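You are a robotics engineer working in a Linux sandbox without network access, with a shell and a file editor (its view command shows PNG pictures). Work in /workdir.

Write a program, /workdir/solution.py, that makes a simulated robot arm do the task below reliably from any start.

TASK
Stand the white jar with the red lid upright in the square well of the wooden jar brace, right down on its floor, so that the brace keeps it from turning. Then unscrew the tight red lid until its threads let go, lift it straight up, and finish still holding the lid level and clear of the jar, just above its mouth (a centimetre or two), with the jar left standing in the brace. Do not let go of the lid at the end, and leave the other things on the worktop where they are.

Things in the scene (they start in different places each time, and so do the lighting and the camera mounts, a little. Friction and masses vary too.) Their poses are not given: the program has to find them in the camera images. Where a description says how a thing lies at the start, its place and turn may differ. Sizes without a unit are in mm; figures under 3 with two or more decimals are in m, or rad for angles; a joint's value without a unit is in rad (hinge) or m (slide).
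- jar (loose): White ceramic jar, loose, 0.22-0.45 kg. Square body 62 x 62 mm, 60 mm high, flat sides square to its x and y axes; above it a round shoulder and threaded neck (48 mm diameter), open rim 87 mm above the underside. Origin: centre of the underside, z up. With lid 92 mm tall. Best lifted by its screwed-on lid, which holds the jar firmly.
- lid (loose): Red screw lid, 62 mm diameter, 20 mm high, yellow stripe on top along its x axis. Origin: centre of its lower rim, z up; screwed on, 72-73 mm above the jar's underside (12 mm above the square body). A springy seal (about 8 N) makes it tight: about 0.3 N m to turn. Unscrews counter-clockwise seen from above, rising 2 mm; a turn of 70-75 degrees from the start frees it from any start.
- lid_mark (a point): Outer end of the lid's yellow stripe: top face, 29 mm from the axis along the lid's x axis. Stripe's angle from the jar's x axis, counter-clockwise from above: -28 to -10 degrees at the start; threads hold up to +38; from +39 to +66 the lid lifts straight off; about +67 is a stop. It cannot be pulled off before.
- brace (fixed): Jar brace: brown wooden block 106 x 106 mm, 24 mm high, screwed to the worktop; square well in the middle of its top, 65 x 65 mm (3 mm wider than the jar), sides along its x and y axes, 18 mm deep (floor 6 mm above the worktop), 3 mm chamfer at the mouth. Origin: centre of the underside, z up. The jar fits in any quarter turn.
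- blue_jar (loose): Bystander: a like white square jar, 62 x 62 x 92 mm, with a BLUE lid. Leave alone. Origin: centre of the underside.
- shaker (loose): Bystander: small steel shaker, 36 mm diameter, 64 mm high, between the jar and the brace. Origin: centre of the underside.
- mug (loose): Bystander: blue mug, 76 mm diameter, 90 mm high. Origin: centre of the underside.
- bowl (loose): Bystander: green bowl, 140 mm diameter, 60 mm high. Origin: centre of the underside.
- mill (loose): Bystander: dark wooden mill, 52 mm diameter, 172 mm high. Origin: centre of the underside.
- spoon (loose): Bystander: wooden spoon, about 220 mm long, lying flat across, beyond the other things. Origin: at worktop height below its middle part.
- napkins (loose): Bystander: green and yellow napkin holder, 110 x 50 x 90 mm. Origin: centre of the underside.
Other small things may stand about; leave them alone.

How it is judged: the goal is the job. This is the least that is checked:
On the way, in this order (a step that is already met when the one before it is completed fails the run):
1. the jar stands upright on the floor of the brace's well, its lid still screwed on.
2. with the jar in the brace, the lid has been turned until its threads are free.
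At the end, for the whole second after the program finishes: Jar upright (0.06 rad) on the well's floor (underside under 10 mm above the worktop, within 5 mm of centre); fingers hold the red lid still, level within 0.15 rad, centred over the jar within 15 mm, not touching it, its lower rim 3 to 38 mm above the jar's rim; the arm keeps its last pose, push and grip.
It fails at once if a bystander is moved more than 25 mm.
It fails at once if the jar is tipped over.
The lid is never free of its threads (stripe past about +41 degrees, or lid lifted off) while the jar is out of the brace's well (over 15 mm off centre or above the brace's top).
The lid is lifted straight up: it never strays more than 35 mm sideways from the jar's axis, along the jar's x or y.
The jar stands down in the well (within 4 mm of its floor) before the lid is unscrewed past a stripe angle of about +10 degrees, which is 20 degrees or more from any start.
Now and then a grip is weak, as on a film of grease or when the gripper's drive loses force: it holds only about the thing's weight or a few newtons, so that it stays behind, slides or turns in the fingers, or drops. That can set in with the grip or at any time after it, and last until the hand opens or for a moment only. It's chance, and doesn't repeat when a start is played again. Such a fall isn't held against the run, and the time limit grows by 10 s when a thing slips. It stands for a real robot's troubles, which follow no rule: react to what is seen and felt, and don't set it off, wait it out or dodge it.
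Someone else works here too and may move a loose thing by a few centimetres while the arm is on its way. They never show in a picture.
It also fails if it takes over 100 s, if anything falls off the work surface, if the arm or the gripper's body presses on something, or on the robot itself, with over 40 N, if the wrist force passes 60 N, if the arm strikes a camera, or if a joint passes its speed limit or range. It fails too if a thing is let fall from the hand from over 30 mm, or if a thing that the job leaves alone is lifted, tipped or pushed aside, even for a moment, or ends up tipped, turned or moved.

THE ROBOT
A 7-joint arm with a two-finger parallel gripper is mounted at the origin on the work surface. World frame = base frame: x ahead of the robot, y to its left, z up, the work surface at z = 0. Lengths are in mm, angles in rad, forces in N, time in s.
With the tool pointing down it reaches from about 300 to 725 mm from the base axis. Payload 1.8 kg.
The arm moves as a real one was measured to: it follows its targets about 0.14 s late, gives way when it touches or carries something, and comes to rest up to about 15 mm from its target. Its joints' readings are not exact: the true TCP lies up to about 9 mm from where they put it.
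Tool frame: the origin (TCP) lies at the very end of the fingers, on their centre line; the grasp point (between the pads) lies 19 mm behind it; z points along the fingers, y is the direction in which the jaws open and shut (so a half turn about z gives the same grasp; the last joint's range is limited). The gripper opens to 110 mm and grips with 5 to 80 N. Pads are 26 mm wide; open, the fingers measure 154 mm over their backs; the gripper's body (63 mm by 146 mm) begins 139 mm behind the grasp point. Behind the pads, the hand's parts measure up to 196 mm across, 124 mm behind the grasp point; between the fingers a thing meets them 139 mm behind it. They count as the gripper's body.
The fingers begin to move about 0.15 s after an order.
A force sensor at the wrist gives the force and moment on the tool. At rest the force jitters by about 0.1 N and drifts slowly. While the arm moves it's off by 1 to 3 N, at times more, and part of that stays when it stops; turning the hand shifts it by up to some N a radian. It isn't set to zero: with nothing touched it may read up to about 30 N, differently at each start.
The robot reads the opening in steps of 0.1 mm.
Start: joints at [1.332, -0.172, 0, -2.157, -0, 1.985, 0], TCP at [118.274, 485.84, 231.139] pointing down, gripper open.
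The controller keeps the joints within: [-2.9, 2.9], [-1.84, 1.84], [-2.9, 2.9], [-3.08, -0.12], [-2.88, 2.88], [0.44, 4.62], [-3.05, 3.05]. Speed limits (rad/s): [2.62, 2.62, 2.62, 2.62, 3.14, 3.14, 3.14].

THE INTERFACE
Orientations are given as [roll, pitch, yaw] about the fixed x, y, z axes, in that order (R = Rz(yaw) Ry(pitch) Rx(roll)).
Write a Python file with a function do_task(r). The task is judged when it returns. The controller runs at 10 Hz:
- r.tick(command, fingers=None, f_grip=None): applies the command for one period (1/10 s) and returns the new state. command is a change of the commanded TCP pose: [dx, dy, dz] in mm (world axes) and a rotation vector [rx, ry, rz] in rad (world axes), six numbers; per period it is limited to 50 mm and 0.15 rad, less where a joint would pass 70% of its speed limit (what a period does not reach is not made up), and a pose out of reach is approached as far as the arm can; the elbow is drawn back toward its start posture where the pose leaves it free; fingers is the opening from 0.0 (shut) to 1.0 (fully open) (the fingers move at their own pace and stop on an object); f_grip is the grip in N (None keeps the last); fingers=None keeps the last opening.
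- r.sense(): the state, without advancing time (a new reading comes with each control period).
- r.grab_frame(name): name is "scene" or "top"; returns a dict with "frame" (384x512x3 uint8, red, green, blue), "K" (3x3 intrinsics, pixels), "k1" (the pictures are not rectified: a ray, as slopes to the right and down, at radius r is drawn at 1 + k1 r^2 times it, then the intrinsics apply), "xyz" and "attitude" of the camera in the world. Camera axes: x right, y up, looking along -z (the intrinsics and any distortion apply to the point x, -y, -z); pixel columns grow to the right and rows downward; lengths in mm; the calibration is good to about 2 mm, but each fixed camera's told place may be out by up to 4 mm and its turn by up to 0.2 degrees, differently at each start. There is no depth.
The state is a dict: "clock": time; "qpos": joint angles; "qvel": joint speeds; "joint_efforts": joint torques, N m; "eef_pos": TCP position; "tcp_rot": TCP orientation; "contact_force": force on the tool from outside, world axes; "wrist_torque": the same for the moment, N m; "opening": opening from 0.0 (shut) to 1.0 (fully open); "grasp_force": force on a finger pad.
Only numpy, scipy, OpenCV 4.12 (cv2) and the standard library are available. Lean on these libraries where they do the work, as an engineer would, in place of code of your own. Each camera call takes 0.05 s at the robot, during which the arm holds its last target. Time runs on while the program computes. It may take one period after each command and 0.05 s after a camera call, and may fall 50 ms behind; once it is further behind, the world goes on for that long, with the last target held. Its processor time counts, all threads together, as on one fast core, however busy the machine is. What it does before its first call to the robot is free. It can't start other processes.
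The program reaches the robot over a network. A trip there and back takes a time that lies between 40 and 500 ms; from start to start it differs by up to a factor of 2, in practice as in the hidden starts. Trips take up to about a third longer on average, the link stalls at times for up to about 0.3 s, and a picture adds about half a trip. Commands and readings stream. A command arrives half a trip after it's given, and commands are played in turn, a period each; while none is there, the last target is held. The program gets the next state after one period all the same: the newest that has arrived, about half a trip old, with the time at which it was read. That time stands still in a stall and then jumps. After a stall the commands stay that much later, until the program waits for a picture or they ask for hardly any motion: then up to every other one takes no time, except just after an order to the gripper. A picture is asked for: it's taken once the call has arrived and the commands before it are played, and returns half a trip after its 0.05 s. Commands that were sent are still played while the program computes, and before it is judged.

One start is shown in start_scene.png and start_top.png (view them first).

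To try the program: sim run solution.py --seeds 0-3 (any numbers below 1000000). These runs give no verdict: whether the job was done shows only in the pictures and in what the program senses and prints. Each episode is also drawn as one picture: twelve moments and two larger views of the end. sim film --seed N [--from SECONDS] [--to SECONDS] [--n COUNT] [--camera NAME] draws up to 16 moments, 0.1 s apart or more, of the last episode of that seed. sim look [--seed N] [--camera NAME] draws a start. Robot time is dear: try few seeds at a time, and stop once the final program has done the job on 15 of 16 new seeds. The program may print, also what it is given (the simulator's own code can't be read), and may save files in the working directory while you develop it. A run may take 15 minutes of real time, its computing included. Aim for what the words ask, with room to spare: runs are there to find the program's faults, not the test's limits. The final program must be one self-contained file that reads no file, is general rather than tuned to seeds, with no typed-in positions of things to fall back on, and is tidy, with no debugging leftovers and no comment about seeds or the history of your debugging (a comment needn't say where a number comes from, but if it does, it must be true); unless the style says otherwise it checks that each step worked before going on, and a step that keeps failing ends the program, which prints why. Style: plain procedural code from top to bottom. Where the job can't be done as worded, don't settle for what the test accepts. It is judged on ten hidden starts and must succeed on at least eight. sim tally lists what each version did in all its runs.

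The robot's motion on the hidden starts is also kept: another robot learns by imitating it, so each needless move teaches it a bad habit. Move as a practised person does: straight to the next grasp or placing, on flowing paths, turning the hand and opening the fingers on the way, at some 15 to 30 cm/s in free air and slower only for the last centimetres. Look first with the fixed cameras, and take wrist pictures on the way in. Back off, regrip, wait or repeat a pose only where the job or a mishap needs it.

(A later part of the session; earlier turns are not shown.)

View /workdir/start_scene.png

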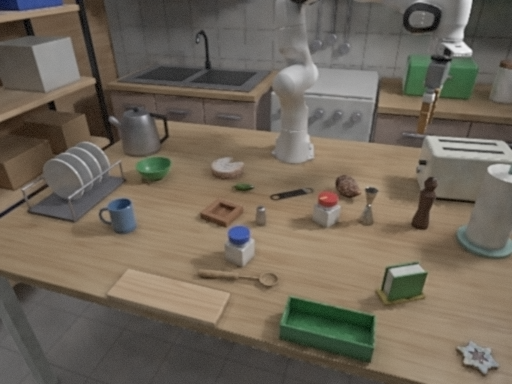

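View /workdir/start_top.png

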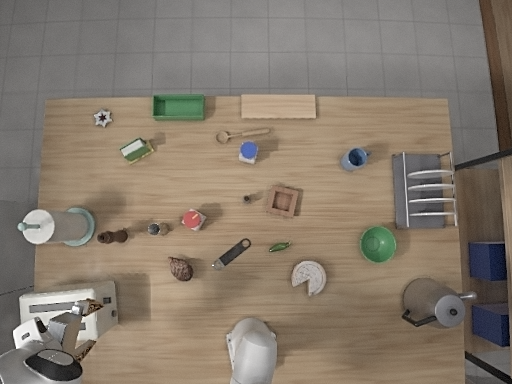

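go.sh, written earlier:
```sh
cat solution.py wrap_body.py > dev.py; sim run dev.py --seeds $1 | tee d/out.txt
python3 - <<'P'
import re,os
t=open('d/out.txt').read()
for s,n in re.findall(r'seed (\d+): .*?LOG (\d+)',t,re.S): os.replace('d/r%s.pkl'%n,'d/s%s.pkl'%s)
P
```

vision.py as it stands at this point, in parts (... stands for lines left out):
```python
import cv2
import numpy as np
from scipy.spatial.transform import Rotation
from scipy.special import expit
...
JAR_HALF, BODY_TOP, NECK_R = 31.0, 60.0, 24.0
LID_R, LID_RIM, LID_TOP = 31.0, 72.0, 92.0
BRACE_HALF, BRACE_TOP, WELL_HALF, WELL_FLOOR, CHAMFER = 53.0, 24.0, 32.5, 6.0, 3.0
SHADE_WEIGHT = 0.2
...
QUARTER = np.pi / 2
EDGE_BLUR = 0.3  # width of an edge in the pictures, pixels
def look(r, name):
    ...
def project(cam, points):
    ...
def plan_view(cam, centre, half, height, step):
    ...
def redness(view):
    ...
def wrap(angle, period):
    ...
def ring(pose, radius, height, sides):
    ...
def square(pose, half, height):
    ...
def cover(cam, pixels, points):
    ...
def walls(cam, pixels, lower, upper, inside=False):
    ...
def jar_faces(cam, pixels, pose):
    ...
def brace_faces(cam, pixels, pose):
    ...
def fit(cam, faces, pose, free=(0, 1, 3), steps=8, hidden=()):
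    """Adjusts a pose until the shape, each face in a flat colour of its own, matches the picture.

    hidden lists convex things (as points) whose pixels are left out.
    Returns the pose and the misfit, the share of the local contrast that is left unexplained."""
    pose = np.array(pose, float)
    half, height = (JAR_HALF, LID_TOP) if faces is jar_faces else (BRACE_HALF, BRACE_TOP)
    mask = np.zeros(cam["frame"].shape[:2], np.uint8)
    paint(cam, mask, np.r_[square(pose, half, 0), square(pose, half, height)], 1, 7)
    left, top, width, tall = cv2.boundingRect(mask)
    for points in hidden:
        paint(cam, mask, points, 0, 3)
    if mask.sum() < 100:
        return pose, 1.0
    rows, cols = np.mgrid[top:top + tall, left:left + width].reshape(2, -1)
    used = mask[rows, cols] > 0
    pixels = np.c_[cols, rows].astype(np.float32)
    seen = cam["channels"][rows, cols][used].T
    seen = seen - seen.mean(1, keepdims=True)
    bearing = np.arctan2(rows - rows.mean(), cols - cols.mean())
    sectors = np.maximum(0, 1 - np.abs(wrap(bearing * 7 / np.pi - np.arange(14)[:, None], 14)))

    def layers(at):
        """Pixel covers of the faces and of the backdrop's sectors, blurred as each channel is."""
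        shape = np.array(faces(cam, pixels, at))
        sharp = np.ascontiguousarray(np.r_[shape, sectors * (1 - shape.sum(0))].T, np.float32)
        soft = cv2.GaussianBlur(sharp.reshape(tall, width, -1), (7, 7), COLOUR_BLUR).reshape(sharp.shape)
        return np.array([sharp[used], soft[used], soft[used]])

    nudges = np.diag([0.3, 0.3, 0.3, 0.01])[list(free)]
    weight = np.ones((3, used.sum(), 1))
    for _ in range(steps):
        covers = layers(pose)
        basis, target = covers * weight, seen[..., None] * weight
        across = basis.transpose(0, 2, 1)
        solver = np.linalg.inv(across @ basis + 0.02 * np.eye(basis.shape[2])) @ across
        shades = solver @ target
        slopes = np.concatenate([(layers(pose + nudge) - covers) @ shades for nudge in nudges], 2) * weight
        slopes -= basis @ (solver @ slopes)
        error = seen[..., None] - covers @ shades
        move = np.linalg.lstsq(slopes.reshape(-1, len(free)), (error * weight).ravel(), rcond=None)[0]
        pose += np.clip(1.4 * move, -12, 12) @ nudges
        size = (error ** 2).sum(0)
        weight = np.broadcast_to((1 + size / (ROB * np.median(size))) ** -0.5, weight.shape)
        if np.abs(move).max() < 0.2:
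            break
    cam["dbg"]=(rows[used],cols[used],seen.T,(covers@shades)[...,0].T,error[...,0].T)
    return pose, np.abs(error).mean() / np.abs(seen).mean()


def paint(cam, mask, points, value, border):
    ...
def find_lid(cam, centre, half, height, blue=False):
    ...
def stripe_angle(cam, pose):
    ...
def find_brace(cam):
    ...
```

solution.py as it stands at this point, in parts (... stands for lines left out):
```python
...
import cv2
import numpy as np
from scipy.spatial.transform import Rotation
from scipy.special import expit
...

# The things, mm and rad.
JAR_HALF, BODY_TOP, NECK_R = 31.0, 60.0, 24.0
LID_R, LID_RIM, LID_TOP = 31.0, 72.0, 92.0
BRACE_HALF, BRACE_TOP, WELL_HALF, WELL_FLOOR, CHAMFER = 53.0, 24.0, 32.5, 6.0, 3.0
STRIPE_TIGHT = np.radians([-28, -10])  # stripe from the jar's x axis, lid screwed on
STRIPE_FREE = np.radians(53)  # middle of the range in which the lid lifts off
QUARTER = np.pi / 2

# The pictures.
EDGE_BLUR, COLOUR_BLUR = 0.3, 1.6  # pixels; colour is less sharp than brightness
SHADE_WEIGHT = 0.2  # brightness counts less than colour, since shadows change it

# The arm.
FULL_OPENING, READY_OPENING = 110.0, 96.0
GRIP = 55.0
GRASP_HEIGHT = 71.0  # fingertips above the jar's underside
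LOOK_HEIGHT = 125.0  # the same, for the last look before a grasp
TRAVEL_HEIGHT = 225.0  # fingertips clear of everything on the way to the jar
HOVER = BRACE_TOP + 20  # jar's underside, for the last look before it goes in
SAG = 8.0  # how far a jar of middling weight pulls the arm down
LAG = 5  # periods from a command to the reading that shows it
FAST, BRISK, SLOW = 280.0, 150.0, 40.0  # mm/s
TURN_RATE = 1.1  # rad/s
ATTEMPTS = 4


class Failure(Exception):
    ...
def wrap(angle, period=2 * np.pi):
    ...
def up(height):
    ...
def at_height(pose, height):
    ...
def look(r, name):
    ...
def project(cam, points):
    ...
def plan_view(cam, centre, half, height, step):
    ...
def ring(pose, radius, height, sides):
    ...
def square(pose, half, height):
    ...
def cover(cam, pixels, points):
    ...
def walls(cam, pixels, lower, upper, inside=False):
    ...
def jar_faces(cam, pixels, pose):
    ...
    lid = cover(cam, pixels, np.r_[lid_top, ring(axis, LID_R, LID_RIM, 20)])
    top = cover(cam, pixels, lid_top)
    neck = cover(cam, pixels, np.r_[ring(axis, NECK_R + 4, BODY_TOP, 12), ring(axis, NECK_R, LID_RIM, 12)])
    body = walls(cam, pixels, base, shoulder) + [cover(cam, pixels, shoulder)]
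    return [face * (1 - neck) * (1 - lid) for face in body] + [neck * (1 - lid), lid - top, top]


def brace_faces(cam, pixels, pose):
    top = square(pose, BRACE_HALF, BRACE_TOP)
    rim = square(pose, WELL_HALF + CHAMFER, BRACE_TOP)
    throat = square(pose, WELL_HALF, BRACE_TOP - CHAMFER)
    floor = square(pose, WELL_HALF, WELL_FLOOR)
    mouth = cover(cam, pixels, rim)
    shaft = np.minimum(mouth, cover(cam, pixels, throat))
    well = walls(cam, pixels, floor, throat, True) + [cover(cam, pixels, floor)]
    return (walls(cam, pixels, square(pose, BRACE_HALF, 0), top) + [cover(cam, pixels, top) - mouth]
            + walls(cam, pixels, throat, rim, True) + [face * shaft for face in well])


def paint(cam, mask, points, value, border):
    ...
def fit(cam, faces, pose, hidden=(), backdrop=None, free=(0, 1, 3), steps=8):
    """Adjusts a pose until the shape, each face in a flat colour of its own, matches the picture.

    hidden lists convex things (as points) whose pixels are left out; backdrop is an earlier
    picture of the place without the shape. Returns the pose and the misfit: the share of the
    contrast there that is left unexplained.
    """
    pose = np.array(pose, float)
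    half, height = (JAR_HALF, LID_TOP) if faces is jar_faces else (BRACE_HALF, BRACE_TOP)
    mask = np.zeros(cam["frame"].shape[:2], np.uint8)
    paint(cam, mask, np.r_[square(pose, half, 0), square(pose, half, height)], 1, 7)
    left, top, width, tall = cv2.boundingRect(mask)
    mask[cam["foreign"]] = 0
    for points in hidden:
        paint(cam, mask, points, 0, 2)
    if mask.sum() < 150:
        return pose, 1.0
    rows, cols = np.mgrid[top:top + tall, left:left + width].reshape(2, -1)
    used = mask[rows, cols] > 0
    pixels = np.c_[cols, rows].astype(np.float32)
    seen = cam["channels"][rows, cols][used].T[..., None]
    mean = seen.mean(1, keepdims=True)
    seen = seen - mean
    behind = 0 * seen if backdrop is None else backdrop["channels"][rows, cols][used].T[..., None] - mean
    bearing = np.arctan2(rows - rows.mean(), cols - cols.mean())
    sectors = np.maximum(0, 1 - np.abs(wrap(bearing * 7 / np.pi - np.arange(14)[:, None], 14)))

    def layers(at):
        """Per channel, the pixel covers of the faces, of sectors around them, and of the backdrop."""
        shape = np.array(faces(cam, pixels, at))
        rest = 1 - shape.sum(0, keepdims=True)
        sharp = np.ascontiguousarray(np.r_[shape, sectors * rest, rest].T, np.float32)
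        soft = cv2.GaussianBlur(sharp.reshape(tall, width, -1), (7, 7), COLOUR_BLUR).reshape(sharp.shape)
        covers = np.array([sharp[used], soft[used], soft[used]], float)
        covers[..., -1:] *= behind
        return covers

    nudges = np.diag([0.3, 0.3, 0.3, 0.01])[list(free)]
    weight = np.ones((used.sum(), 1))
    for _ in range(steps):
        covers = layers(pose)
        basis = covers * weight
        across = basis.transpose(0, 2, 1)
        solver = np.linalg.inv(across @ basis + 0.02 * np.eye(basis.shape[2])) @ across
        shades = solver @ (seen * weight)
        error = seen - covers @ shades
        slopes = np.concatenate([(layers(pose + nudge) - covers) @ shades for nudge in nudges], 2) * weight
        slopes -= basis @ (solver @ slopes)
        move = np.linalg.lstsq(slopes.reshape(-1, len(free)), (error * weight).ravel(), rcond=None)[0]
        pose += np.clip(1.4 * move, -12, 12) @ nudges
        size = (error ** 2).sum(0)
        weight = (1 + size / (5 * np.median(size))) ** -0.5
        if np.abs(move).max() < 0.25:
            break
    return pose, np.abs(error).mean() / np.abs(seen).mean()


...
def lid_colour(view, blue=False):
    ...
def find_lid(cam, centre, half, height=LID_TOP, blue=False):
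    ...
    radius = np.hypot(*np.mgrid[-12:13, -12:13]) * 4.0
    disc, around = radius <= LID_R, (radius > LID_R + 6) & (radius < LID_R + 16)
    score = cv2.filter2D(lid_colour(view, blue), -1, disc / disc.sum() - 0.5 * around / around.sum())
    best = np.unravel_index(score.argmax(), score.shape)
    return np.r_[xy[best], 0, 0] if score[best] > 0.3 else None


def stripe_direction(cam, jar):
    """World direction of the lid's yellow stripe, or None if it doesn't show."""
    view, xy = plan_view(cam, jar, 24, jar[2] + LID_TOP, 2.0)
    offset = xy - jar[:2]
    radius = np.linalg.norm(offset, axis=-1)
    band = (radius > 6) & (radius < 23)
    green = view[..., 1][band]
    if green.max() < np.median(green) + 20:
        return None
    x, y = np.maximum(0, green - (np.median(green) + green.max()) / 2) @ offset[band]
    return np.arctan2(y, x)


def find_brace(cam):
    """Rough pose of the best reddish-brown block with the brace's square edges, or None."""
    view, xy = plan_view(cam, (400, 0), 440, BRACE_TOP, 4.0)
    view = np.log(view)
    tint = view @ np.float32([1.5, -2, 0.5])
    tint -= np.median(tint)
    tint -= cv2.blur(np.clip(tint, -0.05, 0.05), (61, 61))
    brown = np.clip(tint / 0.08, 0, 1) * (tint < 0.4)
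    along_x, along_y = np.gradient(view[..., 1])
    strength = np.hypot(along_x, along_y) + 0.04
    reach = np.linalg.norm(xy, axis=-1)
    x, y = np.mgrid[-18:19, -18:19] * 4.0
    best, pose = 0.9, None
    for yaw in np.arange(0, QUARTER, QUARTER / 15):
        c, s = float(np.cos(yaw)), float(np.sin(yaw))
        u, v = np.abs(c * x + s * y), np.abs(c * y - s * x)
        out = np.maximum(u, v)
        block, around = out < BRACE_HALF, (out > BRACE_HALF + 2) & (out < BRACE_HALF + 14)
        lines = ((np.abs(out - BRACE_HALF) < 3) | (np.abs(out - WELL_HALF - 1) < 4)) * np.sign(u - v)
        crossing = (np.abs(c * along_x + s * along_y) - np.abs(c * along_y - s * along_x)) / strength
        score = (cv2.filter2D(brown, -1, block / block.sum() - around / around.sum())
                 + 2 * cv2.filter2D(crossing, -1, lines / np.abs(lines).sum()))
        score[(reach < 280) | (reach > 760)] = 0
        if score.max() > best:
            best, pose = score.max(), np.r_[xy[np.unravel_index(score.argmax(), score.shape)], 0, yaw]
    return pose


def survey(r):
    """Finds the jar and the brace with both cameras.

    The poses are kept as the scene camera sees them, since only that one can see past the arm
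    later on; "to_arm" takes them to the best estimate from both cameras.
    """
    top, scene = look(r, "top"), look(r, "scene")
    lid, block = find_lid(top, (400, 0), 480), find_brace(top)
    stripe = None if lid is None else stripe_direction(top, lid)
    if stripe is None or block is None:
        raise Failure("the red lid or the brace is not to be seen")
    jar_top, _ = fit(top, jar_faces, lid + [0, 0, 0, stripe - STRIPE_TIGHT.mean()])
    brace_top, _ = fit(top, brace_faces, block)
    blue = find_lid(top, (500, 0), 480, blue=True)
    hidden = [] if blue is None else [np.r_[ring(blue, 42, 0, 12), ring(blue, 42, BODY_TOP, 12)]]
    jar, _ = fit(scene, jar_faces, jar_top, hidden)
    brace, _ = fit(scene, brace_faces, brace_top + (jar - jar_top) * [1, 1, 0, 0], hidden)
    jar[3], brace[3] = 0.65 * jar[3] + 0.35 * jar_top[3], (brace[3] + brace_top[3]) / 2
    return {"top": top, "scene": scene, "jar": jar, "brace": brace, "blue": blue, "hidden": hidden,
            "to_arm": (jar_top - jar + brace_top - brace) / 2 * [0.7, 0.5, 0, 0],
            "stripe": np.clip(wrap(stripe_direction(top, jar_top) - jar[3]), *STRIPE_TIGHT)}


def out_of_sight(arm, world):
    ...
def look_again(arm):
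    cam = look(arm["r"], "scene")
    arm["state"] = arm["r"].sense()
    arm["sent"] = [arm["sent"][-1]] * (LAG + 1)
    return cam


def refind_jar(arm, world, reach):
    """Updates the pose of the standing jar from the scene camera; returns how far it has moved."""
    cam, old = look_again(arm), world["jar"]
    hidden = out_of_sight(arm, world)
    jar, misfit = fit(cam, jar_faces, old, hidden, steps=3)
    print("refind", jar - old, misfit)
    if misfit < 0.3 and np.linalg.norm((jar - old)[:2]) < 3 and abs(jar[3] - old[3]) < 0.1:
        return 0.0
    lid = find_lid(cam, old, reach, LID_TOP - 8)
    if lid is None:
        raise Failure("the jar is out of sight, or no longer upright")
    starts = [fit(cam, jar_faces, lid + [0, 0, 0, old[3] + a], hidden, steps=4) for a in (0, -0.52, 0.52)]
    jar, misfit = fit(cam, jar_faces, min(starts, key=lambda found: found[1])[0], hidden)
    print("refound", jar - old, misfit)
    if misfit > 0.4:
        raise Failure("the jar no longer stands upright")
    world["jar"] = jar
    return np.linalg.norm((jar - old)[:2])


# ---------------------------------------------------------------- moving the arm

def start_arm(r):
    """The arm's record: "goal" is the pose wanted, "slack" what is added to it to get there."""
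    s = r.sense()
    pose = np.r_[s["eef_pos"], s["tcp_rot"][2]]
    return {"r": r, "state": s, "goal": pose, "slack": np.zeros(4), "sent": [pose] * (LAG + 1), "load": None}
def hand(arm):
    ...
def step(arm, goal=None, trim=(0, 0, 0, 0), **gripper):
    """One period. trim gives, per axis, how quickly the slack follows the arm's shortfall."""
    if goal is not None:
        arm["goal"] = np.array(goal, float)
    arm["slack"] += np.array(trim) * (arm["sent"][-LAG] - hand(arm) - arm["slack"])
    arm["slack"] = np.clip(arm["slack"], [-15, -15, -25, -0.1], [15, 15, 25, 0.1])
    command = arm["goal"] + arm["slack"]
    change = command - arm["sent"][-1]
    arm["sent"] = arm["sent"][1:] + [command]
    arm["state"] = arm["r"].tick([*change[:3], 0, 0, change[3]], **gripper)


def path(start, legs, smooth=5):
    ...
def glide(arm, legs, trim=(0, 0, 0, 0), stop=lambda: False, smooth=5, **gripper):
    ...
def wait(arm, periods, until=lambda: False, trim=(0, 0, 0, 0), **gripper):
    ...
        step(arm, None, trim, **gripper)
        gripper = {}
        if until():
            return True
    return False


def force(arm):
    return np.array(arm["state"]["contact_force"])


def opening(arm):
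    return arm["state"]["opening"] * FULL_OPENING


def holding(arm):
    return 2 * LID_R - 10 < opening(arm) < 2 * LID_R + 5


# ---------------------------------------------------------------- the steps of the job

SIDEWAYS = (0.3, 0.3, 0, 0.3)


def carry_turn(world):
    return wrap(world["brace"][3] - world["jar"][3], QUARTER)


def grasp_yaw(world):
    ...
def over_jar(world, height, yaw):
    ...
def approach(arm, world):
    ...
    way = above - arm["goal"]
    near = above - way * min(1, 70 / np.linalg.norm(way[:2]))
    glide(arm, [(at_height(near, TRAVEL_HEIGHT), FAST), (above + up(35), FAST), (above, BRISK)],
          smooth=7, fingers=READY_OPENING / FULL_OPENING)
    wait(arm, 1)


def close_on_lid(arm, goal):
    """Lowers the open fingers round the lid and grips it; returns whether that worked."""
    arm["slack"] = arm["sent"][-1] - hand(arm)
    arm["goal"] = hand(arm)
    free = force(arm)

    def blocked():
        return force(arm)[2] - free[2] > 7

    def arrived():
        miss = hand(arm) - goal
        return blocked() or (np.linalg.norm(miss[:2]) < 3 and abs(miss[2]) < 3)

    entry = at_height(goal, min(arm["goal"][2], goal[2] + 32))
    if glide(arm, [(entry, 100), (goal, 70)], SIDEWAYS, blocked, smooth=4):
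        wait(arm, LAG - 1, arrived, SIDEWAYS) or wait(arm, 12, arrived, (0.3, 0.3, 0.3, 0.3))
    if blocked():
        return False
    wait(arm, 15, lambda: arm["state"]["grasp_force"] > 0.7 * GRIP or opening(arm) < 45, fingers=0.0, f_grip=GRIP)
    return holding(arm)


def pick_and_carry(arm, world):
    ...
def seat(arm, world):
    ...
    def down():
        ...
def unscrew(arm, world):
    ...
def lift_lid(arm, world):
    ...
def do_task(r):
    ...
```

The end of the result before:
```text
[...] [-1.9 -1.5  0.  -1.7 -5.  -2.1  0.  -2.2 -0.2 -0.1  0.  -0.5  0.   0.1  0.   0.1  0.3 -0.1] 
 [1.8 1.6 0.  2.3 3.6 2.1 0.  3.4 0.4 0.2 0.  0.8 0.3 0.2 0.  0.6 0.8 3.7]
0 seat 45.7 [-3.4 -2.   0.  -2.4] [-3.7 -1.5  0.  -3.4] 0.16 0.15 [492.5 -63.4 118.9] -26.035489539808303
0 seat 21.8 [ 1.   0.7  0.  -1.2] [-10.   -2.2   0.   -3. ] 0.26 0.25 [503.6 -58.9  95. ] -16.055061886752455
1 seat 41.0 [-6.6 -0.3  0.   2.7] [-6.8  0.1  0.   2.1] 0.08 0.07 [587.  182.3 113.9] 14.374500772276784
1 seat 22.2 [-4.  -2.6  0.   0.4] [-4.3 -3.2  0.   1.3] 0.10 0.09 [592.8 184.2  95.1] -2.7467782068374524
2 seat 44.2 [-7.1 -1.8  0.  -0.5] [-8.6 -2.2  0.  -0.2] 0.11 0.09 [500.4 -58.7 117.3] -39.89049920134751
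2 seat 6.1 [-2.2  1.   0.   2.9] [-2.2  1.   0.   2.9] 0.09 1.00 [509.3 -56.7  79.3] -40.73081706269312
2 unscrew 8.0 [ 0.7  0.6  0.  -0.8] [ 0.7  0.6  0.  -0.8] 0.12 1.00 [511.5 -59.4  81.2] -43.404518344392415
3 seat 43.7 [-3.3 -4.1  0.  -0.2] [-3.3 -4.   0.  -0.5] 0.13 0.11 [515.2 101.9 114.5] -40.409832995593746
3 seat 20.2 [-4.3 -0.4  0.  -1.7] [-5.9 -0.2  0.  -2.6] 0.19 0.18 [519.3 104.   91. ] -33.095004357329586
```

```bash
cd /workdir; cat > ident.py <<'E'
import pickle,glob,numpy as np
from scipy.spatial.transform import Rotation as Ro
np.set_printoptions(precision=2,suppress=True,linewidth=200)
A=[0,0,0,.0825,-.0825,0,.088];Dd=[.333,0,.316,0,.384,0,0];AL=np.array([0,-1,1,1,-1,1,1])*np.pi/2
def frames(q):
    T=np.eye(4);o=[]
    for a,d,al,t in zip(A,Dd,AL,q):
        c,s,ca,sa=np.cos(t),np.sin(t),np.cos(al),np.sin(al)
        T=T@np.array([[c,-s,0,a],[s*ca,c*ca,-sa,-sa*d],[s*sa,c*sa,ca,ca*d],[0,0,0,1]]);o.append(T)
    return o
def jac(q,p):
    F=frames(q);return np.array([np.r_[np.cross(T[:3,2],p-T[:3,3]),T[:3,2]] for T in F]).T
if __name__=='__main__':
  L,_=pickle.load(open('d/s1.pkl','rb'))
  s=L[0][2];T=frames(s['qpos'])[-1];print(T[:3,:3].T@(s['eef_pos']/1000-T[:3,3]))
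  for t,c,s in L[40::2]:
    print(t[:5],'%.1f'%s['clock'],np.degrees(s['qpos']),s['joint_efforts'],c[:3]-s['eef_pos'])
E
python3 ident.py
```

```text
[ 0.   -0.    0.35]
close 5.8 [  -0.6   -15.78  -16.68 -145.54   -6.46  129.84   67.9 ] [ -1.5  -20.68   2.46  23.34   1.47   2.89   0.2 ] [ 4.22 -0.15 -5.58]
close 6.0 [  -0.6   -15.78  -16.68 -145.54   -6.46  129.84   67.9 ] [ -1.5  -20.68   2.46  23.33   1.47   2.89   0.2 ] [  6.17  -0.25 -22.37]
close 6.2 [  -1.03  -15.74  -16.24 -145.54   -6.2   129.99   67.9 ] [ -1.52 -19.4    2.43  22.13   1.47   2.93   0.16] [  5.69  -0.54 -37.1 ]
close 6.4 [  -1.96  -14.72  -15.36 -145.95   -5.54  131.74   67.9 ] [ -1.45 -19.49   2.17  21.57   1.45   2.87   0.16] [  2.22  -0.58 -41.81]
close 6.6 [  -2.74  -12.63  -14.62 -146.65   -4.96  134.23   67.9 ] [ -1.54 -21.72   1.85  21.83   1.44   2.94   0.06] [  1.06  -0.61 -29.1 ]
close 6.8 [  -3.43  -10.93  -13.93 -147.21   -4.48  136.34   67.9 ] [ -1.55 -22.45   1.58  21.38   1.41   2.91  -0.07] [  0.1   -0.58 -16.08]
close 6.9 [  -4.18   -9.58  -13.2  -147.68   -4.09  137.99   67.9 ] [ -1.56 -23.46   1.4   21.32   1.4    2.93  -0.13] [-0.02 -0.5  -5.52]
close 7.2 [  -5.15   -8.96  -12.23 -147.82   -3.84  138.56   67.9 ] [ -1.53 -23.44   1.28  20.89   1.39   2.92  -0.25] [ 0.53 -0.19 -2.97]
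close 7.3 [  -5.67   -8.96  -11.71 -147.82   -3.77  138.57   67.9 ] [ -1.52 -23.46   1.24  20.79   1.39   2.89  -0.31] [ 0.46  0.   -3.11]
close 7.6 [  -6.57   -8.96  -10.79 -147.89   -3.6   138.67   67.81] [ -1.54 -23.18   1.16  20.63   1.39   2.89  -0.39] [ 0.5   0.04 -2.95]
close 7.8 [  -7.18   -8.96  -10.15 -148.02   -3.38  139.14   67.66] [ -1.8  -22.19   0.84  19.22   1.18   1.38  -0.38] [-1.12 -0.01 -2.86]
pick_ 8.0 [  -7.79   -8.93   -9.47 -148.03   -3.27  139.3    67.59] [ -1.66 -23.08   0.93  20.32   1.38   2.52  -0.39] [-2.06 -0.03 -1.49]
pick_ 8.2 [  -8.32   -8.92   -8.94 -148.03   -3.12  139.3    67.48] [ -1.65 -23.12   0.91  20.32   1.37   2.52  -0.38] [-2.03  0.02 16.49]
pick_ 8.4 [  -8.9    -8.91   -8.35 -148.03   -2.99  139.3    67.38] [ -1.67 -23.35   0.86  20.47   1.37   2.5   -0.39] [-2.03  0.01 50.97]
pick_ 8.6 [  -9.4    -8.91   -7.84 -148.03   -2.92  139.29   67.35] [ -1.68 -26.31   0.84  22.76   1.32   2.03  -0.38] [-0.48  2.79 84.7 ]
pick_ 8.8 [ -10.     -9.5    -7.22 -147.18   -2.91  136.47   67.35] [ -1.51 -30.93   1.03  26.75   1.25   2.82  -0.35] [18.72 24.91 95.22]
pick_ 9.0 [ -10.49  -12.48   -6.61 -144.73   -2.91  130.68   67.35] [ -1.19 -27.71   1.38  25.93   1.3    2.51  -0.39] [41.64 66.96 64.77]
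pick_ 9.2 [ -10.6   -15.8    -5.51 -142.12   -2.79  125.46   67.03] [  1.06 -23.5    2.62  25.4    1.61   2.46  -0.39] [ 60.77 105.41  27.36]
pick_ 9.4 [ -10.11  -16.53   -2.68 -140.43   -1.89  123.74   66.09] [  2.49 -22.29   2.11  26.59   1.62   2.5   -0.35] [ 72.59 125.84  10.74]
pick_ 9.6 [  -7.31  -15.24    0.5  -138.71   -0.9   123.7    65.62] [  0.55 -23.16  -0.01  27.67   1.48   2.77  -0.37] [ 78.45 124.76   7.14]
pick_ 9.8 [  -4.09  -11.58    3.28 -135.08   -0.39  123.7    64.87] [  0.32 -26.33  -0.41  27.68   1.46   2.72  -0.36] [ 79.2  121.03   7.93]
pick_ 9.9 [  -2.28   -8.6     4.74 -132.01   -0.36  123.68   64.08] [  0.67 -28.51  -0.06  27.6    1.4    2.58  -0.37] [ 86.06 135.3    8.04]
pick_ 10.2 [   1.19   -2.05    7.22 -124.64   -0.36  122.81   62.07] [  0.8  -32.82   0.42  27.71   0.67   2.59  -0.36] [ 67.23 102.83  -1.07]
pick_ 10.4 [   3.6     2.8     8.61 -118.71   -0.36  121.64   60.4 ] [  0.62 -35.84   0.76  27.71  -0.14   2.57  -0.37] [ 47.83  64.48 -21.07]
pick_ 10.6 [   6.06    8.05    9.61 -112.24   -0.86  120.35   58.81] [ -0.47 -38.9    0.43  26.68  -0.24   2.42  -0.35] [ 26.39  23.89 -34.07]
pick_ 10.7 [   7.82   12.33    9.79 -108.18   -1.48  120.2    58.  ] [ -0.88 -41.99   0.2   26.51  -0.26   3.03  -0.37] [ 12.82   0.37 -27.99]
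pick_ 10.9 [   8.22   14.73    9.67 -107.61   -1.78  121.28   57.64] [  0.46 -44.1    1.03  27.05  -0.17   3.3   -0.38] [10.32 -3.29 -9.25]
pick_ 11.2 [   8.73   16.49    8.83 -107.61   -1.84  122.76   57.28] [  1.28 -45.23   1.91  26.44  -0.06   3.24  -0.38] [ 6.84 -1.08  7.49]
seat 11.9 [  10.33   16.8     7.2  -107.61   -1.84  123.17   57.17] [  0.91 -44.96   1.27  26.17   0.26   3.22  -0.38] [ 6.05 -0.33 10.41]
seat 12.1 [  10.33   16.8     7.2  -107.61   -1.84  123.17   57.16] [  0.92 -44.96   1.27  26.17   0.25   3.21  -0.38] [ 9.6  -0.06  6.62]
seat 12.3 [  10.38   16.8     7.14 -107.61   -1.83  123.17   57.16] [  0.93 -44.76   1.19  26.15   0.33   3.22  -0.35] [11.97  0.16  2.83]
seat 12.6 [  10.76   16.83    6.67 -107.61   -1.83  123.29   57.16] [  0.82 -43.7    1.07  26.15   0.53   3.21  -0.08] [11.73  1.51  0.1 ]
seat 12.8 [  11.22   17.21    6.04 -107.61   -1.84  123.76   57.16] [  0.98 -44.31   1.17  26.62   0.69   3.21   0.09] [11.24  4.06  0.72]
seat 12.9 [  11.53   17.62    5.65 -107.61   -1.84  124.13   57.16] [  1.02 -44.89   1.14  26.78   0.77   3.23   0.13] [11.03  6.    2.1 ]
seat 13.1 [  11.91   17.96    5.25 -107.61   -1.83  124.47   57.16] [  0.93 -44.94   1.01  26.88   0.9    3.23   0.29] [10.52  6.67  3.12]
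seat 13.3 [  12.43   18.33    4.76 -107.61   -1.84  124.87   57.26] [  0.96 -45.06   0.96  26.97   1.05   3.22   0.39] [ 9.68  6.32 -1.4 ]
seat 13.6 [  12.87   18.41    4.41 -107.6    -1.84  124.94   57.56] [  0.81 -44.08   0.76  26.38   1.12   3.29   0.37] [ 9.69  5.53 -8.69]
seat 13.8 [  13.17   18.45    4.17 -107.6    -1.84  124.99   57.66] [  0.52 -42.16   0.33  24.94   1.16   3.44   0.34] [  9.74   5.04 -15.19]
seat 13.9 [  13.44   18.52    3.97 -107.6    -1.84  125.07   57.75] [  0.26 -40.49   0.02  23.71   1.19   3.51   0.32] [  9.72   4.3  -15.58]
seat 14.1 [  13.73   18.68    3.82 -107.6    -1.81  125.36   57.86] [ -0.31 -39.13  -0.64  22.52   1.15   3.46   0.3 ] [  9.11   2.56 -14.23]
seat 14.3 [  14.07   18.76    3.58 -107.6    -1.76  125.47   57.95] [ -0.35 -38.5   -0.69  22.13   1.2    3.54   0.26] [  9.12   1.4  -13.5 ]
seat 14.6 [  14.26   18.76    3.38 -107.6    -1.7   125.47   57.95] [ -0.39 -38.52  -0.77  22.14   1.22   3.54   0.25] [  9.17   1.32 -13.46]
seat 14.7 [  14.38   18.76    3.25 -107.6    -1.66  125.48   57.95] [ -0.39 -38.53  -0.82  22.14   1.22   3.55   0.25] [  9.18   1.29 -13.44]
seat 14.9 [  14.53   18.76    3.1  -107.6    -1.6   125.48   57.95] [ -0.4  -38.55  -0.85  22.14   1.22   3.54   0.22] [  9.19   1.25 -13.41]
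seat 15.2 [  14.72   18.76    2.9  -107.6    -1.53  125.48   57.95] [ -0.42 -38.56  -0.89  22.14   1.23   3.55   0.2 ] [  9.19   1.21 -13.39]
seat 15.4 [  14.87   18.76    2.75 -107.6    -1.48  125.49   57.95] [ -0.42 -38.57  -0.93  22.15   1.23   3.54   0.19] [  9.19   1.18 -13.37]
seat 15.5 [  14.96   18.76    2.66 -107.6    -1.45  125.49   57.95] [ -0.43 -38.58  -0.95  22.15   1.24   3.54   0.19] [  9.2    1.15 -13.36]
seat 15.8 [  15.12   18.76    2.48 -107.6    -1.39  125.49   57.95] [ -0.44 -38.6   -0.99  22.15   1.25   3.54   0.17] [  9.21   1.11 -13.34]
```

```bash
cd /workdir; python3 - <<'E'
s=open('solution.py').read()
# lid model with stripe
s=s.replace('''def brace_faces(''','''def lid_faces(cam, pixels, pose):
    """The lid alone; the pose is that of a jar it would be screwed onto, its yaw that of the stripe."""
    axis = np.r_[pose[:3], 0]
    lid_top = ring(axis, LID_R, LID_TOP, 20)
    lid = cover(cam, pixels, np.r_[lid_top, ring(axis, LID_R, LID_RIM, 20)])
    top = cover(cam, pixels, lid_top)
    corners = [[x, y, LID_TOP] for x in (3, 29) for y in (-3, 3)]
    stripe = cover(cam, pixels, pose[:3] + Rotation.from_euler("z", pose[3]).apply(corners))
    return [lid - top, top - stripe, stripe]


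def brace_faces(''')
s=s.replace('''    half, height = (JAR_HALF, LID_TOP) if faces is jar_faces else (BRACE_HALF, BRACE_TOP)
''','''    radius, sides, heights = {jar_faces: (JAR_HALF * np.sqrt(2), 4, (0, LID_TOP)),
                              lid_faces: (LID_R, 12, (LID_RIM, LID_TOP)),
                              brace_faces: (BRACE_HALF * np.sqrt(2), 4, (0, BRACE_TOP))}[faces]
''').replace("np.r_[square(pose, half, 0), square(pose, half, height)], 1, 7","np.vstack([ring(pose, radius, height, sides) for height in heights]), 1, 7")
s=s.replace("mask.sum() < 150","mask.sum() < 100")
a=s.index("def stripe_direction");b=s.index("def find_brace")
s=s[:a]+'''def match_lid(cam, pose, hidden=()):
    """The lid near a pose, with the world direction of its stripe for a yaw; None if no stripe shows."""
    view, xy = plan_view(cam, pose, 24, pose[2] + LID_TOP, 2.0)
    offset = xy - pose[:2]
    radius = np.linalg.norm(offset, axis=-1)
    band = (radius > 6) & (radius < 21)
    green = view[..., 1][band]
    if green.max() < np.median(green) + 15:
        return None
    x, y = np.maximum(0, green - (np.median(green) + green.max()) / 2) @ offset[band]
    return fit(cam, lid_faces, np.r_[pose[:3], np.arctan2(y, x)], hidden)[0]


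'''+s[b:]
s=s.replace('''    stripe = None if lid is None else stripe_direction(top, lid)
    if stripe is None or block is None:''','''    lid = None if lid is None else match_lid(top, lid)
    if lid is None or block is None:''').replace("lid + [0, 0, 0, stripe - STRIPE_TIGHT.mean()]","lid - [0, 0, 0, STRIPE_TIGHT.mean()]").replace("stripe_direction(top, jar_top) - jar[3]","lid[3] - jar[3]")
s=s.replace("GRIP = 55.0","GRIP = 70.0").replace("GRASP_HEIGHT = 71.0","GRASP_HEIGHT = 69.0").replace("HOVER = BRACE_TOP + 20","HOVER = BRACE_TOP + 24")
s=s.replace("SAG = 8.0  # how far a jar of middling weight pulls the arm down\n","""SAG, DRAG = 8.0, 4.0  # how far a jar of middling weight pulls the arm down, and in toward its base
SENSOR_TO_TCP = 243.0  # lever of a sideways force on the fingertips
""")
a=s.index("def refind_jar");b=s.index("# ---------------------------------------------------------------- moving the arm")
s=s[:a]+'''def along_sight(cam, pose, height):
    """The pose at another height that looks the same from the camera."""
    sight = pose[:3] + [0, 0, BODY_TOP] - cam["xyz"]
    return pose + np.r_[sight * (height - pose[2]) / sight[2], 0]


def refind_jar(arm, world, near):
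    """Updates the pose of the standing jar from the scene camera; returns how far it is from near."""
    cam = look_again(arm)
    hidden = out_of_sight(arm, world)
    jar, misfit = fit(cam, jar_faces, near, hidden, steps=3)
    print("refind", jar - near, misfit)
    if misfit < 0.3 and np.linalg.norm((jar - near)[:2]) < 3 and abs(jar[3] - near[3]) < 0.1:
        world["jar"] = near
        return 0.0
    lid = find_lid(cam, near, 300, LID_TOP - 8)
    if lid is None:
        raise Failure("the jar is out of sight")
    starts = [fit(cam, jar_faces, lid + [0, 0, 0, near[3] + a], hidden, steps=4) for a in (0, -0.52, 0.52)]
    jar, misfit = fit(cam, jar_faces, min(starts, key=lambda found: found[1])[0], hidden)
    print("refound", jar - near, misfit)
    if misfit > 0.4:
        raise Failure("the jar no longer stands upright")
    for height, radius in ((WELL_FLOOR, 7), (BRACE_TOP - 2, BRACE_HALF)):
        if np.linalg.norm((along_sight(cam, jar, height) - world["brace"])[:2]) < radius:
            jar = along_sight(cam, jar, height)
            break
    world["jar"] = jar
    return np.linalg.norm((jar - near)[:2])


def white_share(cam, brace):
    """How much white shows just above the brace: it drops if the jar leaves the well."""
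    mask = np.zeros(cam["frame"].shape[:2], np.uint8)
    paint(cam, mask, square(brace, JAR_HALF - 3, BRACE_TOP), 1, 1)
    red, _, blue = cam["frame"][(mask > 0) & ~cam["foreign"]].T.astype(float)
    return np.sum(blue > 0.78 * red) / mask.sum()


'''+s[b:]
s=s.replace('''def opening(arm):''','''def moment(arm):
    return np.array(arm["state"]["wrist_torque"])


def opening(arm):''')
s=s.replace('''def force(arm):''','''def rebase(arm):
    """Makes the present pose the goal, without changing the command."""
    arm["goal"] = hand(arm)
    arm["slack"] = arm["sent"][-1] - arm["goal"]


def force(arm):''')
s=s.replace("return 2 * LID_R - 10 < opening(arm) < 2 * LID_R + 5","return 2 * LID_R - 10 < opening(arm) < 2 * LID_R + 1")
s=s.replace("[-15, -15, -25, -0.1], [15, 15, 25, 0.1]","[-20, -20, -30, -0.1], [20, 20, 30, 0.1]")
s=s.replace("SIDEWAYS = (0.3, 0.3, 0, 0.3)","SIDEWAYS = (0.45, 0.45, 0, 0.45)")
a=s.index("def close_on_lid")
s=s[:a]+'''def open_hand(arm):
    arm["load"] = None
    wait(arm, 12, lambda: opening(arm) > READY_OPENING - 10, fingers=READY_OPENING / FULL_OPENING)


def close_on_lid(arm, goal):
    """Brings the open fingers round the lid and grips it; returns whether that worked."""
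    rebase(arm)
    free = force(arm)

    def blocked():
        return force(arm)[2] - free[2] > 7

    def arrived():
        miss = hand(arm) - goal
        return blocked() or (np.linalg.norm(miss[:2]) < 3 and abs(miss[2]) < 3)

    entry = at_height(goal, min(arm["goal"][2], goal[2] + 36))
    trim = SIDEWAYS if np.linalg.norm((goal - arm["goal"]) * [1, 1, 0, 100]) < 15 else (0, 0, 0, 0)
    if glide(arm, [(entry, 100), (goal, 70)], trim, blocked, smooth=4):
        wait(arm, LAG - 1, arrived, trim) or wait(arm, 15, arrived, (0.3, 0.3, 0.3, 0.3))
    if blocked():
        return False
    firm = wait(arm, 14, lambda: arm["state"]["grasp_force"] > 0.7 * GRIP, fingers=0.0, f_grip=GRIP)
    print("grip", hand(arm) - goal, opening(arm), arm["state"]["grasp_force"])
    return firm and holding(arm)


def pick_and_carry(arm, world):
    """Grips the jar by its lid and carries it to just above the well; returns whether it is still held."""
    if not close_on_lid(arm, over_jar(world, GRASP_HEIGHT, arm["goal"][3])):
        return False
    world["grasp"] = grasp = hand(arm) - up(world["jar"][2])
    arm["load"] = Rotation.from_euler("xyz", arm["state"]["tcp_rot"]).inv().apply([0, 0, -grasp[2]])
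    if world["jar"][2] == WELL_FLOOR:
        return True
    arm["goal"], arm["slack"] = arm["sent"][-1], np.zeros(4)
    well = (world["brace"] + world["to_arm"])[:2]
    place = np.r_[well * (1 + DRAG / np.linalg.norm(well)), grasp[2] + SAG + HOVER, grasp[3] + carry_turn(world)]
    clearance = CARRY_HEIGHT
    if world["blue"] is not None:
        if np.linalg.norm(np.linspace(grasp[:2], well, 20) - world["blue"][:2], axis=1).min() < 115:
            clearance = LID_TOP + 28
    if world["jar"][2] > 0:
        clearance = HOVER
    height = grasp[2] + SAG + clearance
    legs = [(at_height(arm["goal"], height), 180), (at_height(place, height), 250), (place + up(12), 120), (place, 60)]
    return glide(arm, legs, stop=lambda: not holding(arm)) and not wait(arm, 2, lambda: not holding(arm))


def sight_well(arm, world):
    """Looks at the hanging jar; returns the hand pose that stands it on the well's floor."""
    cam = look_again(arm)
    now, brace = hand(arm), world["brace"]
    expected = at_height(world["jar"], 0) + now - world["grasp"]
    jar, misfit = fit(cam, jar_faces, expected, out_of_sight(arm, world), world["scene"], steps=10)
    print("hover", jar - expected, misfit, "off", (brace - jar)[:2], wrap(brace[3] - jar[3], QUARTER))
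    sink = along_sight(cam, jar, jar[2] - 1) - jar
    slid = (expected - jar)[:2] @ sink[:2] / (sink[:2] @ sink[:2])
    if slid > 6:
        print("the jar has slid in the fingers")
        jar = jar + slid * sink
    if abs(jar[3] - expected[3]) < 0.1:
        jar[3] += 0.35 * (expected[3] - jar[3])
    return now + np.r_[(brace - jar)[:2], WELL_FLOOR - jar[2], wrap(brace[3] - jar[3], QUARTER)]


def lower_into_well(arm, seated):
    """Lowers the jar with a light push; where the rim holds it up, slides it away from the touch."""
    rebase(arm)
    free_force, free_moment = force(arm), moment(arm)
    rim = seated[2] + BRACE_TOP - WELL_FLOOR
    lever = (SENSOR_TO_TCP + GRASP_HEIGHT) / 1000
    goal, shift, heights, felt = arm["goal"], np.zeros(2), [], 0
    for period in range(90):
        now = hand(arm)
        push, twist = force(arm) - free_force, moment(arm) - free_moment
        heights.append(now[2])
        if not holding(arm):
            return False
        if now[2] < seated[2] + 2.5 and (push[2] > 2.5 or now[2] < seated[2] + 0.7):
            return True
        goal = goal + np.clip(seated + np.r_[shift, 0, 0] - goal, -1, 1) * [0, 0, 0, 0.0]
        touching = push[2] > 2.0 and now[2] < rim + 8
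        felt += touching
        if felt > 45:
            break
        if touching:
            tipping = np.array([twist[1] + lever * push[0], lever * push[1] - twist[0]])
            shift = np.clip(shift + np.clip(0.2 * push[:2] + 6 * tipping, -1.5, 1.5), -18, 18)
        wiggle = 0.05 * np.sin((felt - 12) * 0.6) * (felt > 12)
        aim = seated + [shift[0], shift[1], -8, wiggle]
        miss = np.linalg.norm((now - seated)[:2])
        if not felt and period < 30 and miss > 1.8:
            aim[2] = min(goal[2], rim + 5)
        aim[2] = max(aim[2], now[2] - (11 if now[2] < rim + 10 else 16))
        goal = goal + np.clip(aim - goal, [-3, -3, -3, -0.03], [3, 3, 3, 0.03])
        step(arm, goal, SIDEWAYS if not felt and now[2] > rim - 3 else (0, 0, 0, 0))
    return False


def put_jar_in_brace(arm, world):
    """Takes the jar from wherever it stands to the well's floor, and keeps hold of its lid."""
    near = world["jar"]
    for _ in range(ATTEMPTS):
        while refind_jar(arm, world, near) > 45:
            near = world["jar"]
            glide(arm, [(over_jar(world, LOOK_HEIGHT, grasp_yaw(world)), FAST)])
        near = world["jar"]
        if pick_and_carry(arm, world):
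            if near[2] == WELL_FLOOR:
                return
            for _ in range(2):
                seated = sight_well(arm, world)
                if lower_into_well(arm, seated):
                    print("seated", hand(arm) - seated, arm["state"]["clock"])
                    return
                if not holding(arm):
                    break
                print("the jar sticks on the brace's rim")
                glide(arm, [(seated + up(HOVER - WELL_FLOOR), 60)])
                wait(arm, 3)
            if holding(arm):
                lower_into_well(arm, sight_well(arm, world))
        print("no hold on the jar; taking it again")
        open_hand(arm)
        glide(arm, [(at_height(arm["goal"], max(arm["goal"][2], LOOK_HEIGHT + BRACE_TOP)), BRISK)])
    raise Failure("the jar could not be stood in the well")


def turn_lid(arm, angle):
    """Turns the hand, letting it follow the lid's axis and the rise of the threads."""
    rebase(arm)
    slack = arm["slack"].copy()
    poses = path(arm["goal"], [(arm["goal"] + [0, 0, 2.5 * angle, angle], SLOW)], smooth=6)
    for pose in [*poses, poses[-1], poses[-1]]:
        arm["slack"][:2] += 0.25 * (hand(arm) - pose - arm["slack"])[:2]
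        arm["slack"][3] += 0.25 * (0.02 * np.sign(angle) - arm["slack"][3])
        step(arm, pose)


def lift_lid(arm):
    """Lifts straight up until the lid's rim is well above the jar's."""
    rebase(arm)
    goal = arm["goal"] + up(LID_LIFT)
    arm["goal"], arm["slack"] = arm["goal"] + up(arm["slack"][2] - 7), np.r_[arm["slack"][:2], 7, arm["slack"][3]]
    glide(arm, [(goal, 45)], (0.2, 0.2, 0, 0))
    wait(arm, LAG - 1, lambda: hand(arm)[2] > goal[2] - 4, (0.2, 0.2, 0, 0))
    wait(arm, 15, lambda: hand(arm)[2] > goal[2] - 5, (0.2, 0.2, 0.2, 0)) if hand(arm)[2] < goal[2] - 6 else None


def regrip(arm, pose):
    for _ in range(ATTEMPTS):
        open_hand(arm)
        if close_on_lid(arm, pose):
            return
        pose = pose + up(3)
    raise Failure("the lid could not be gripped")


def take_lid_off(arm, world):
    """Unscrews the lid of the seated jar and lifts it clear."""
    arm["load"] = None
    brace, stripe = world["brace"], world["stripe"]
    seated = hand(arm)
    jar_yaw = world["jar"][3] + carry_turn(world)
    clear_view = seated[3] + STRIPE_FREE - stripe
    grasp = at_height(seated, world["grasp"][2] + WELL_FLOOR)
    if seated[2] > grasp[2] + 5:
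        regrip(arm, grasp)
    for _ in range(ATTEMPTS + 2):
        if abs(STRIPE_FREE - stripe) > 0.15:
            turn_lid(arm, STRIPE_FREE - stripe + WELL_PLAY)
        before = look_again(arm)
        lid = match_lid(before, brace + up(WELL_FLOOR + 2), out_of_sight(arm, world))
        if lid is None:
            raise Failure("the lid's stripe is not to be seen")
        stripe = wrap(lid[3] - jar_yaw)
        print("stripe", np.degrees(stripe), lid - brace, opening(arm))
        if abs(STRIPE_FREE - stripe) <= 0.17 and holding(arm):
            start = hand(arm)
            lift_lid(arm)
            after = look_again(arm)
            rise = hand(arm) - start
            lifted, misfit = fit(after, lid_faces, lid + rise, out_of_sight(arm, world), free=(1, 2))
            print("lifted", rise, lifted - lid, misfit, white_share(before, brace), white_share(after, brace), opening(arm))
            if white_share(after, brace) < 0.5 * white_share(before, brace):
                print("the jar came up with the lid")
                glide(arm, [(start - up(10), SLOW)])
                stripe = STRIPE_FREE - 0.2
                continue
            if holding(arm) and misfit < 0.4 and abs(lifted[2] - lid[2] - rise[2]) < 7:
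                return
            print("the lid slipped while being lifted")
            if holding(arm):
                glide(arm, [(start, SLOW)])
            regrip(arm, at_height(start, grasp[2] + 2))
        elif abs(STRIPE_FREE - stripe) > 0.3 or not holding(arm):
            print("the lid slipped while being turned")
            regrip(arm, np.r_[hand(arm)[:2], grasp[2], clear_view - (STRIPE_FREE - stripe)])
    raise Failure("the lid would not come off")


def do_task(r):
    np.set_printoptions(precision=2, suppress=True)
    try:
        world = survey(r)
        print(world["jar"], world["brace"], world["to_arm"], np.degrees(world["stripe"]))
        arm = start_arm(r)
        approach(arm, world)
        put_jar_in_brace(arm, world)
        take_lid_off(arm, world)
        print("Done: the jar stands in the brace and its lid is held above it.")
    except Failure as why:
        print("Stopped:", why)
'''
s=s.replace("        goal = goal + np.clip(seated + np.r_[shift, 0, 0] - goal, -1, 1) * [0, 0, 0, 0.0]\n","")
s=s.replace("HOVER = BRACE_TOP","CARRY_HEIGHT = 95.0  # jar's underside, clear of the shaker\nLID_LIFT = 29.0  # puts the unscrewed lid's rim 16 mm above the jar's\nHOVER = BRACE_TOP").replace("QUARTER = np.pi / 2","WELL_PLAY = 0.03  # the jar turns about this much in the well before it is held\nQUARTER = np.pi / 2")
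open('solution.py','w').write(s)
E
bash go.sh 0-3
```

```text
seed 0: stopped at 100.01 s: out of time (100.01 s, 0.98 s of it while the program computed)
  peaks (forces smoothed over 0.04 s; joint_speed as a share of its limit): {'wrist_N': 9.61, 'joint_speed': 0.27}
  printed:
    LOG 7483
    [429.61 236.79   0.    -0.2 ] [493.27 -62.38   0.     0.23] [3.84 0.48 0.   0.  ] -10.0
    refind [-0.61 -0.39  0.   -0.  ] 0.18673540720727055
    grip [ 2.37  1.79  2.   -0.  ] 57.622081447963794 69.93002411655931
    hover [-1.8   1.55  0.   -0.02] 0.16991904167715277 off [6.89 3.39] 0.026804507403345723
    the jar sticks on the brace's rim
    hover [-2.88  1.11  0.   -0.03] 0.15557431152465367 off [-3.98 -0.09] 0.014407416588957278
    the jar sticks on the brace's rim
    hover [-2.47  1.64  0.   -0.02] 0.16246961128798545 off [-9.89  0.62] -0.0050917082272095016
    no hold on the jar; taking it again
    refind [ 0.33 -1.    0.    0.01] 0.4361625728691846
    refound [  29.31 -307.44    0.      0.35] 0.20774965874721302
    refind [-3.85 -0.56  0.    0.01] 0.2223016531608777
    refound [-36.1  -12.53 -22.    -0.  ] 0.20952677724073673
    grip [ 0.42 -1.95 -0.71 -0.01] 55.774479638009055 70.2108128846703
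    hover [-2.54  0.76  0.   -0.01] 0.14516127737912732 off [-1.83 -3.49] 0.018027029169517483
    the jar sticks on the brace's rim
    hover [-2.15  2.55  0.   -0.02] 0.13844087559119525 off [-8.18  0.6 ] 0.013849357772695248
    the jar sticks on the brace's rim
    hover [-2.13  2.79  0.   -0.02] 0.14978229112371313 off [0.62 3.49] 0.016250143666568517
    no hold on the jar; taking it again
    refind [-7.07  2.56  0.   -0.06] 0.32077272636047527
    refound [-42.09   1.   -22.    -0.15] 0.3043369351409051
    grip [-1.48  0.89 -0.85 -0.  ] 57.737556561085974 70.10654465202057
    hover [-4.24 -1.96  0.   -0.08] 0.19677957139655153 off [0.5  4.58] 0.09154004308664998
    the jar sticks on the brace's rim
    hover [-3.31 -0.5   0.   -0.11] 0.2057338849251745 off [-11.95  -2.37] 0.04846563982579588
seed 1: ran (33.38 s, 0.41 s of it while the program computed)
  peaks (forces smoothed over 0.04 s; joint_speed as a share of its limit): {'wrist_N': 6.36, 'joint_speed': 0.35}
  printed:
    LOG 7039
    [ 417.88 -131.6     0.      0.71] [598.76 180.53   0.     1.48] [-6.2   1.33  0.    0.  ] -22.095671014475244
    refind [-0.14 -0.28  0.   -0.  ] 0.10990195609062435
    grip [ 3.36 -0.59  2.46 -0.02] 58.31493212669684 70.07299142460397
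    hover [ 4.14 -2.45  0.    0.06] 0.08541678967208492 off [ 4.   -0.71] -0.047222240841461094
    the jar sticks on the brace's rim
    hover [ 3.44 -2.08  0.    0.04] 0.07536118017741711 off [-8.   -4.24] 0.012422885362961544
    seated [0.4  0.36 1.14 0.  ] 27.1083
    stripe 53.99045623398 [-2.17 -2.44  8.    0.94] 58.31493212669684
    lifted [ 2.74 -1.17 27.23  0.01] [ 2.74 -0.44 25.98  0.01] 0.13733610961544215 0.9694656488549618 0.9694656488549618 58.31493212669684
    Done: the jar stands in the brace and its lid is held above it.
seed 2: ran (90.25 s, 1.27 s of it while the program computed)
  peaks (forces smoothed over 0.04 s; joint_speed as a share of its limit): {'wrist_N': 19.57, 'joint_speed': 0.33}
  printed:
    LOG 0464
    [475.77 258.41   0.    -0.13] [501.21 -58.24   0.     1.13] [ 4.33 -0.12  0.    0.  ] -15.322266791380901
    refind [-0.12 -0.24  0.   -0.03] 0.19839076639451605
    grip [ 0.65  2.22  2.27 -0.  ] 57.737556561085974 70.00085668505108
    hover [-1.59  1.3   0.   -0.04] 0.10867420558296022 off [4.51 1.63] 0.04671662844237101
    the jar sticks on the brace's rim
    hover [-1.35  1.36  0.   -0.03] 0.11201103919970654 off [-6.47 -1.73] 0.007670933594126517
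    the jar sticks on the brace's rim
    hover [-1.46  1.23  0.   -0.02] 0.1161153132007629 off [-8.02  0.25] -0.01351464571033123
    no hold on the jar; taking it again
    refind [-4.7   0.24  0.    0.06] 0.2931854560070142
    refound [ -18.94 -315.36    0.      0.68] 0.27144675997289
    refind [-2.01 -2.39  0.    0.04] 0.28540430622628515
    refound [-30.8  -16.14 -22.     0.33] 0.25635361461128353
    grip [-0.69 -0.76 -0.95 -0.01] 57.85303167420814 69.99984508370801
    hover [9.16 1.37 0.   0.15] 0.16567921290247492 off [-12.83  -2.77] -0.14352409815298572
    the jar sticks on the brace's rim
    hover [10.66  0.35  0.    0.14] 0.17608618762226366 off [15.05  3.79] 0.020302365148234136
    the jar sticks on the brace's rim
    hover [10.48  0.64  0.    0.14] 0.17827141765792306 off [-6.74 -5.95] -0.0009665451826283977
    no hold on the jar; taking it again
    refind [ 6.56  5.27  0.   -0.04] 0.3802587758838792
    refound [ 26.13  15.39 -22.     0.27] 0.3680596924311068
    grip [-10.3   -6.37   3.57  -0.  ] 66.2827149321267 67.09699456823728
    no hold on the jar; taking it again
    refind [ 4.29  0.68  0.   -0.  ] 0.3810759432494366
    refound [ 4.34 -0.02  0.    0.05] 0.37868783634794
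    no hold on the jar; taking it again
    Stopped: the jar could not be stood in the well
seed 3: ran (23.62 s, 0.42 s of it while the program computed)
  peaks (forces smoothed over 0.04 s; joint_speed as a share of its limit): {'wrist_N': 6.36, 'joint_speed': 0.35}
  printed:
    LOG 0835
    [ 445.92 -214.22    0.     -0.16] [520.43 102.58   0.     1.24] [-0.62 -1.24  0.    0.  ] -19.80194418416953
    refind [ 0.03  0.19  0.   -0.01] 0.18419424422094668
    grip [1.72 0.2  0.97 0.  ] 58.430407239819004 73.74560822054605
    hover [ 2.3  -5.74  0.   -0.01] 0.15273249707840697 off [0.61 3.9 ] -0.0030242818516148517
    seated [ 0.56 -5.09  2.32 -0.02] 16.4083
    stripe 65.27357143327481 [-3.97 -2.63  8.   -0.43] 58.31493212669684
    stripe 51.141902800449394 [-3.87 -2.25  8.   -0.68] 58.31493212669684
    lifted [ 1.88 -0.14 26.83 -0.  ] [ 1.88  0.55 25.07 -0.  ] 0.19676003961382196 0.441747572815534 0.4368932038834951 58.31493212669684
    Done: the jar stands in the brace and its lid is held above it.
seed 0 drawn, picture: /workdir/pics/film_25_0.png
seed 1 drawn, picture: /workdir/pics/film_25_1.png
seed 2 drawn, picture: /workdir/pics/film_25_2.png
seed 3 drawn, picture: /workdir/pics/film_25_3.png
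4 run
```

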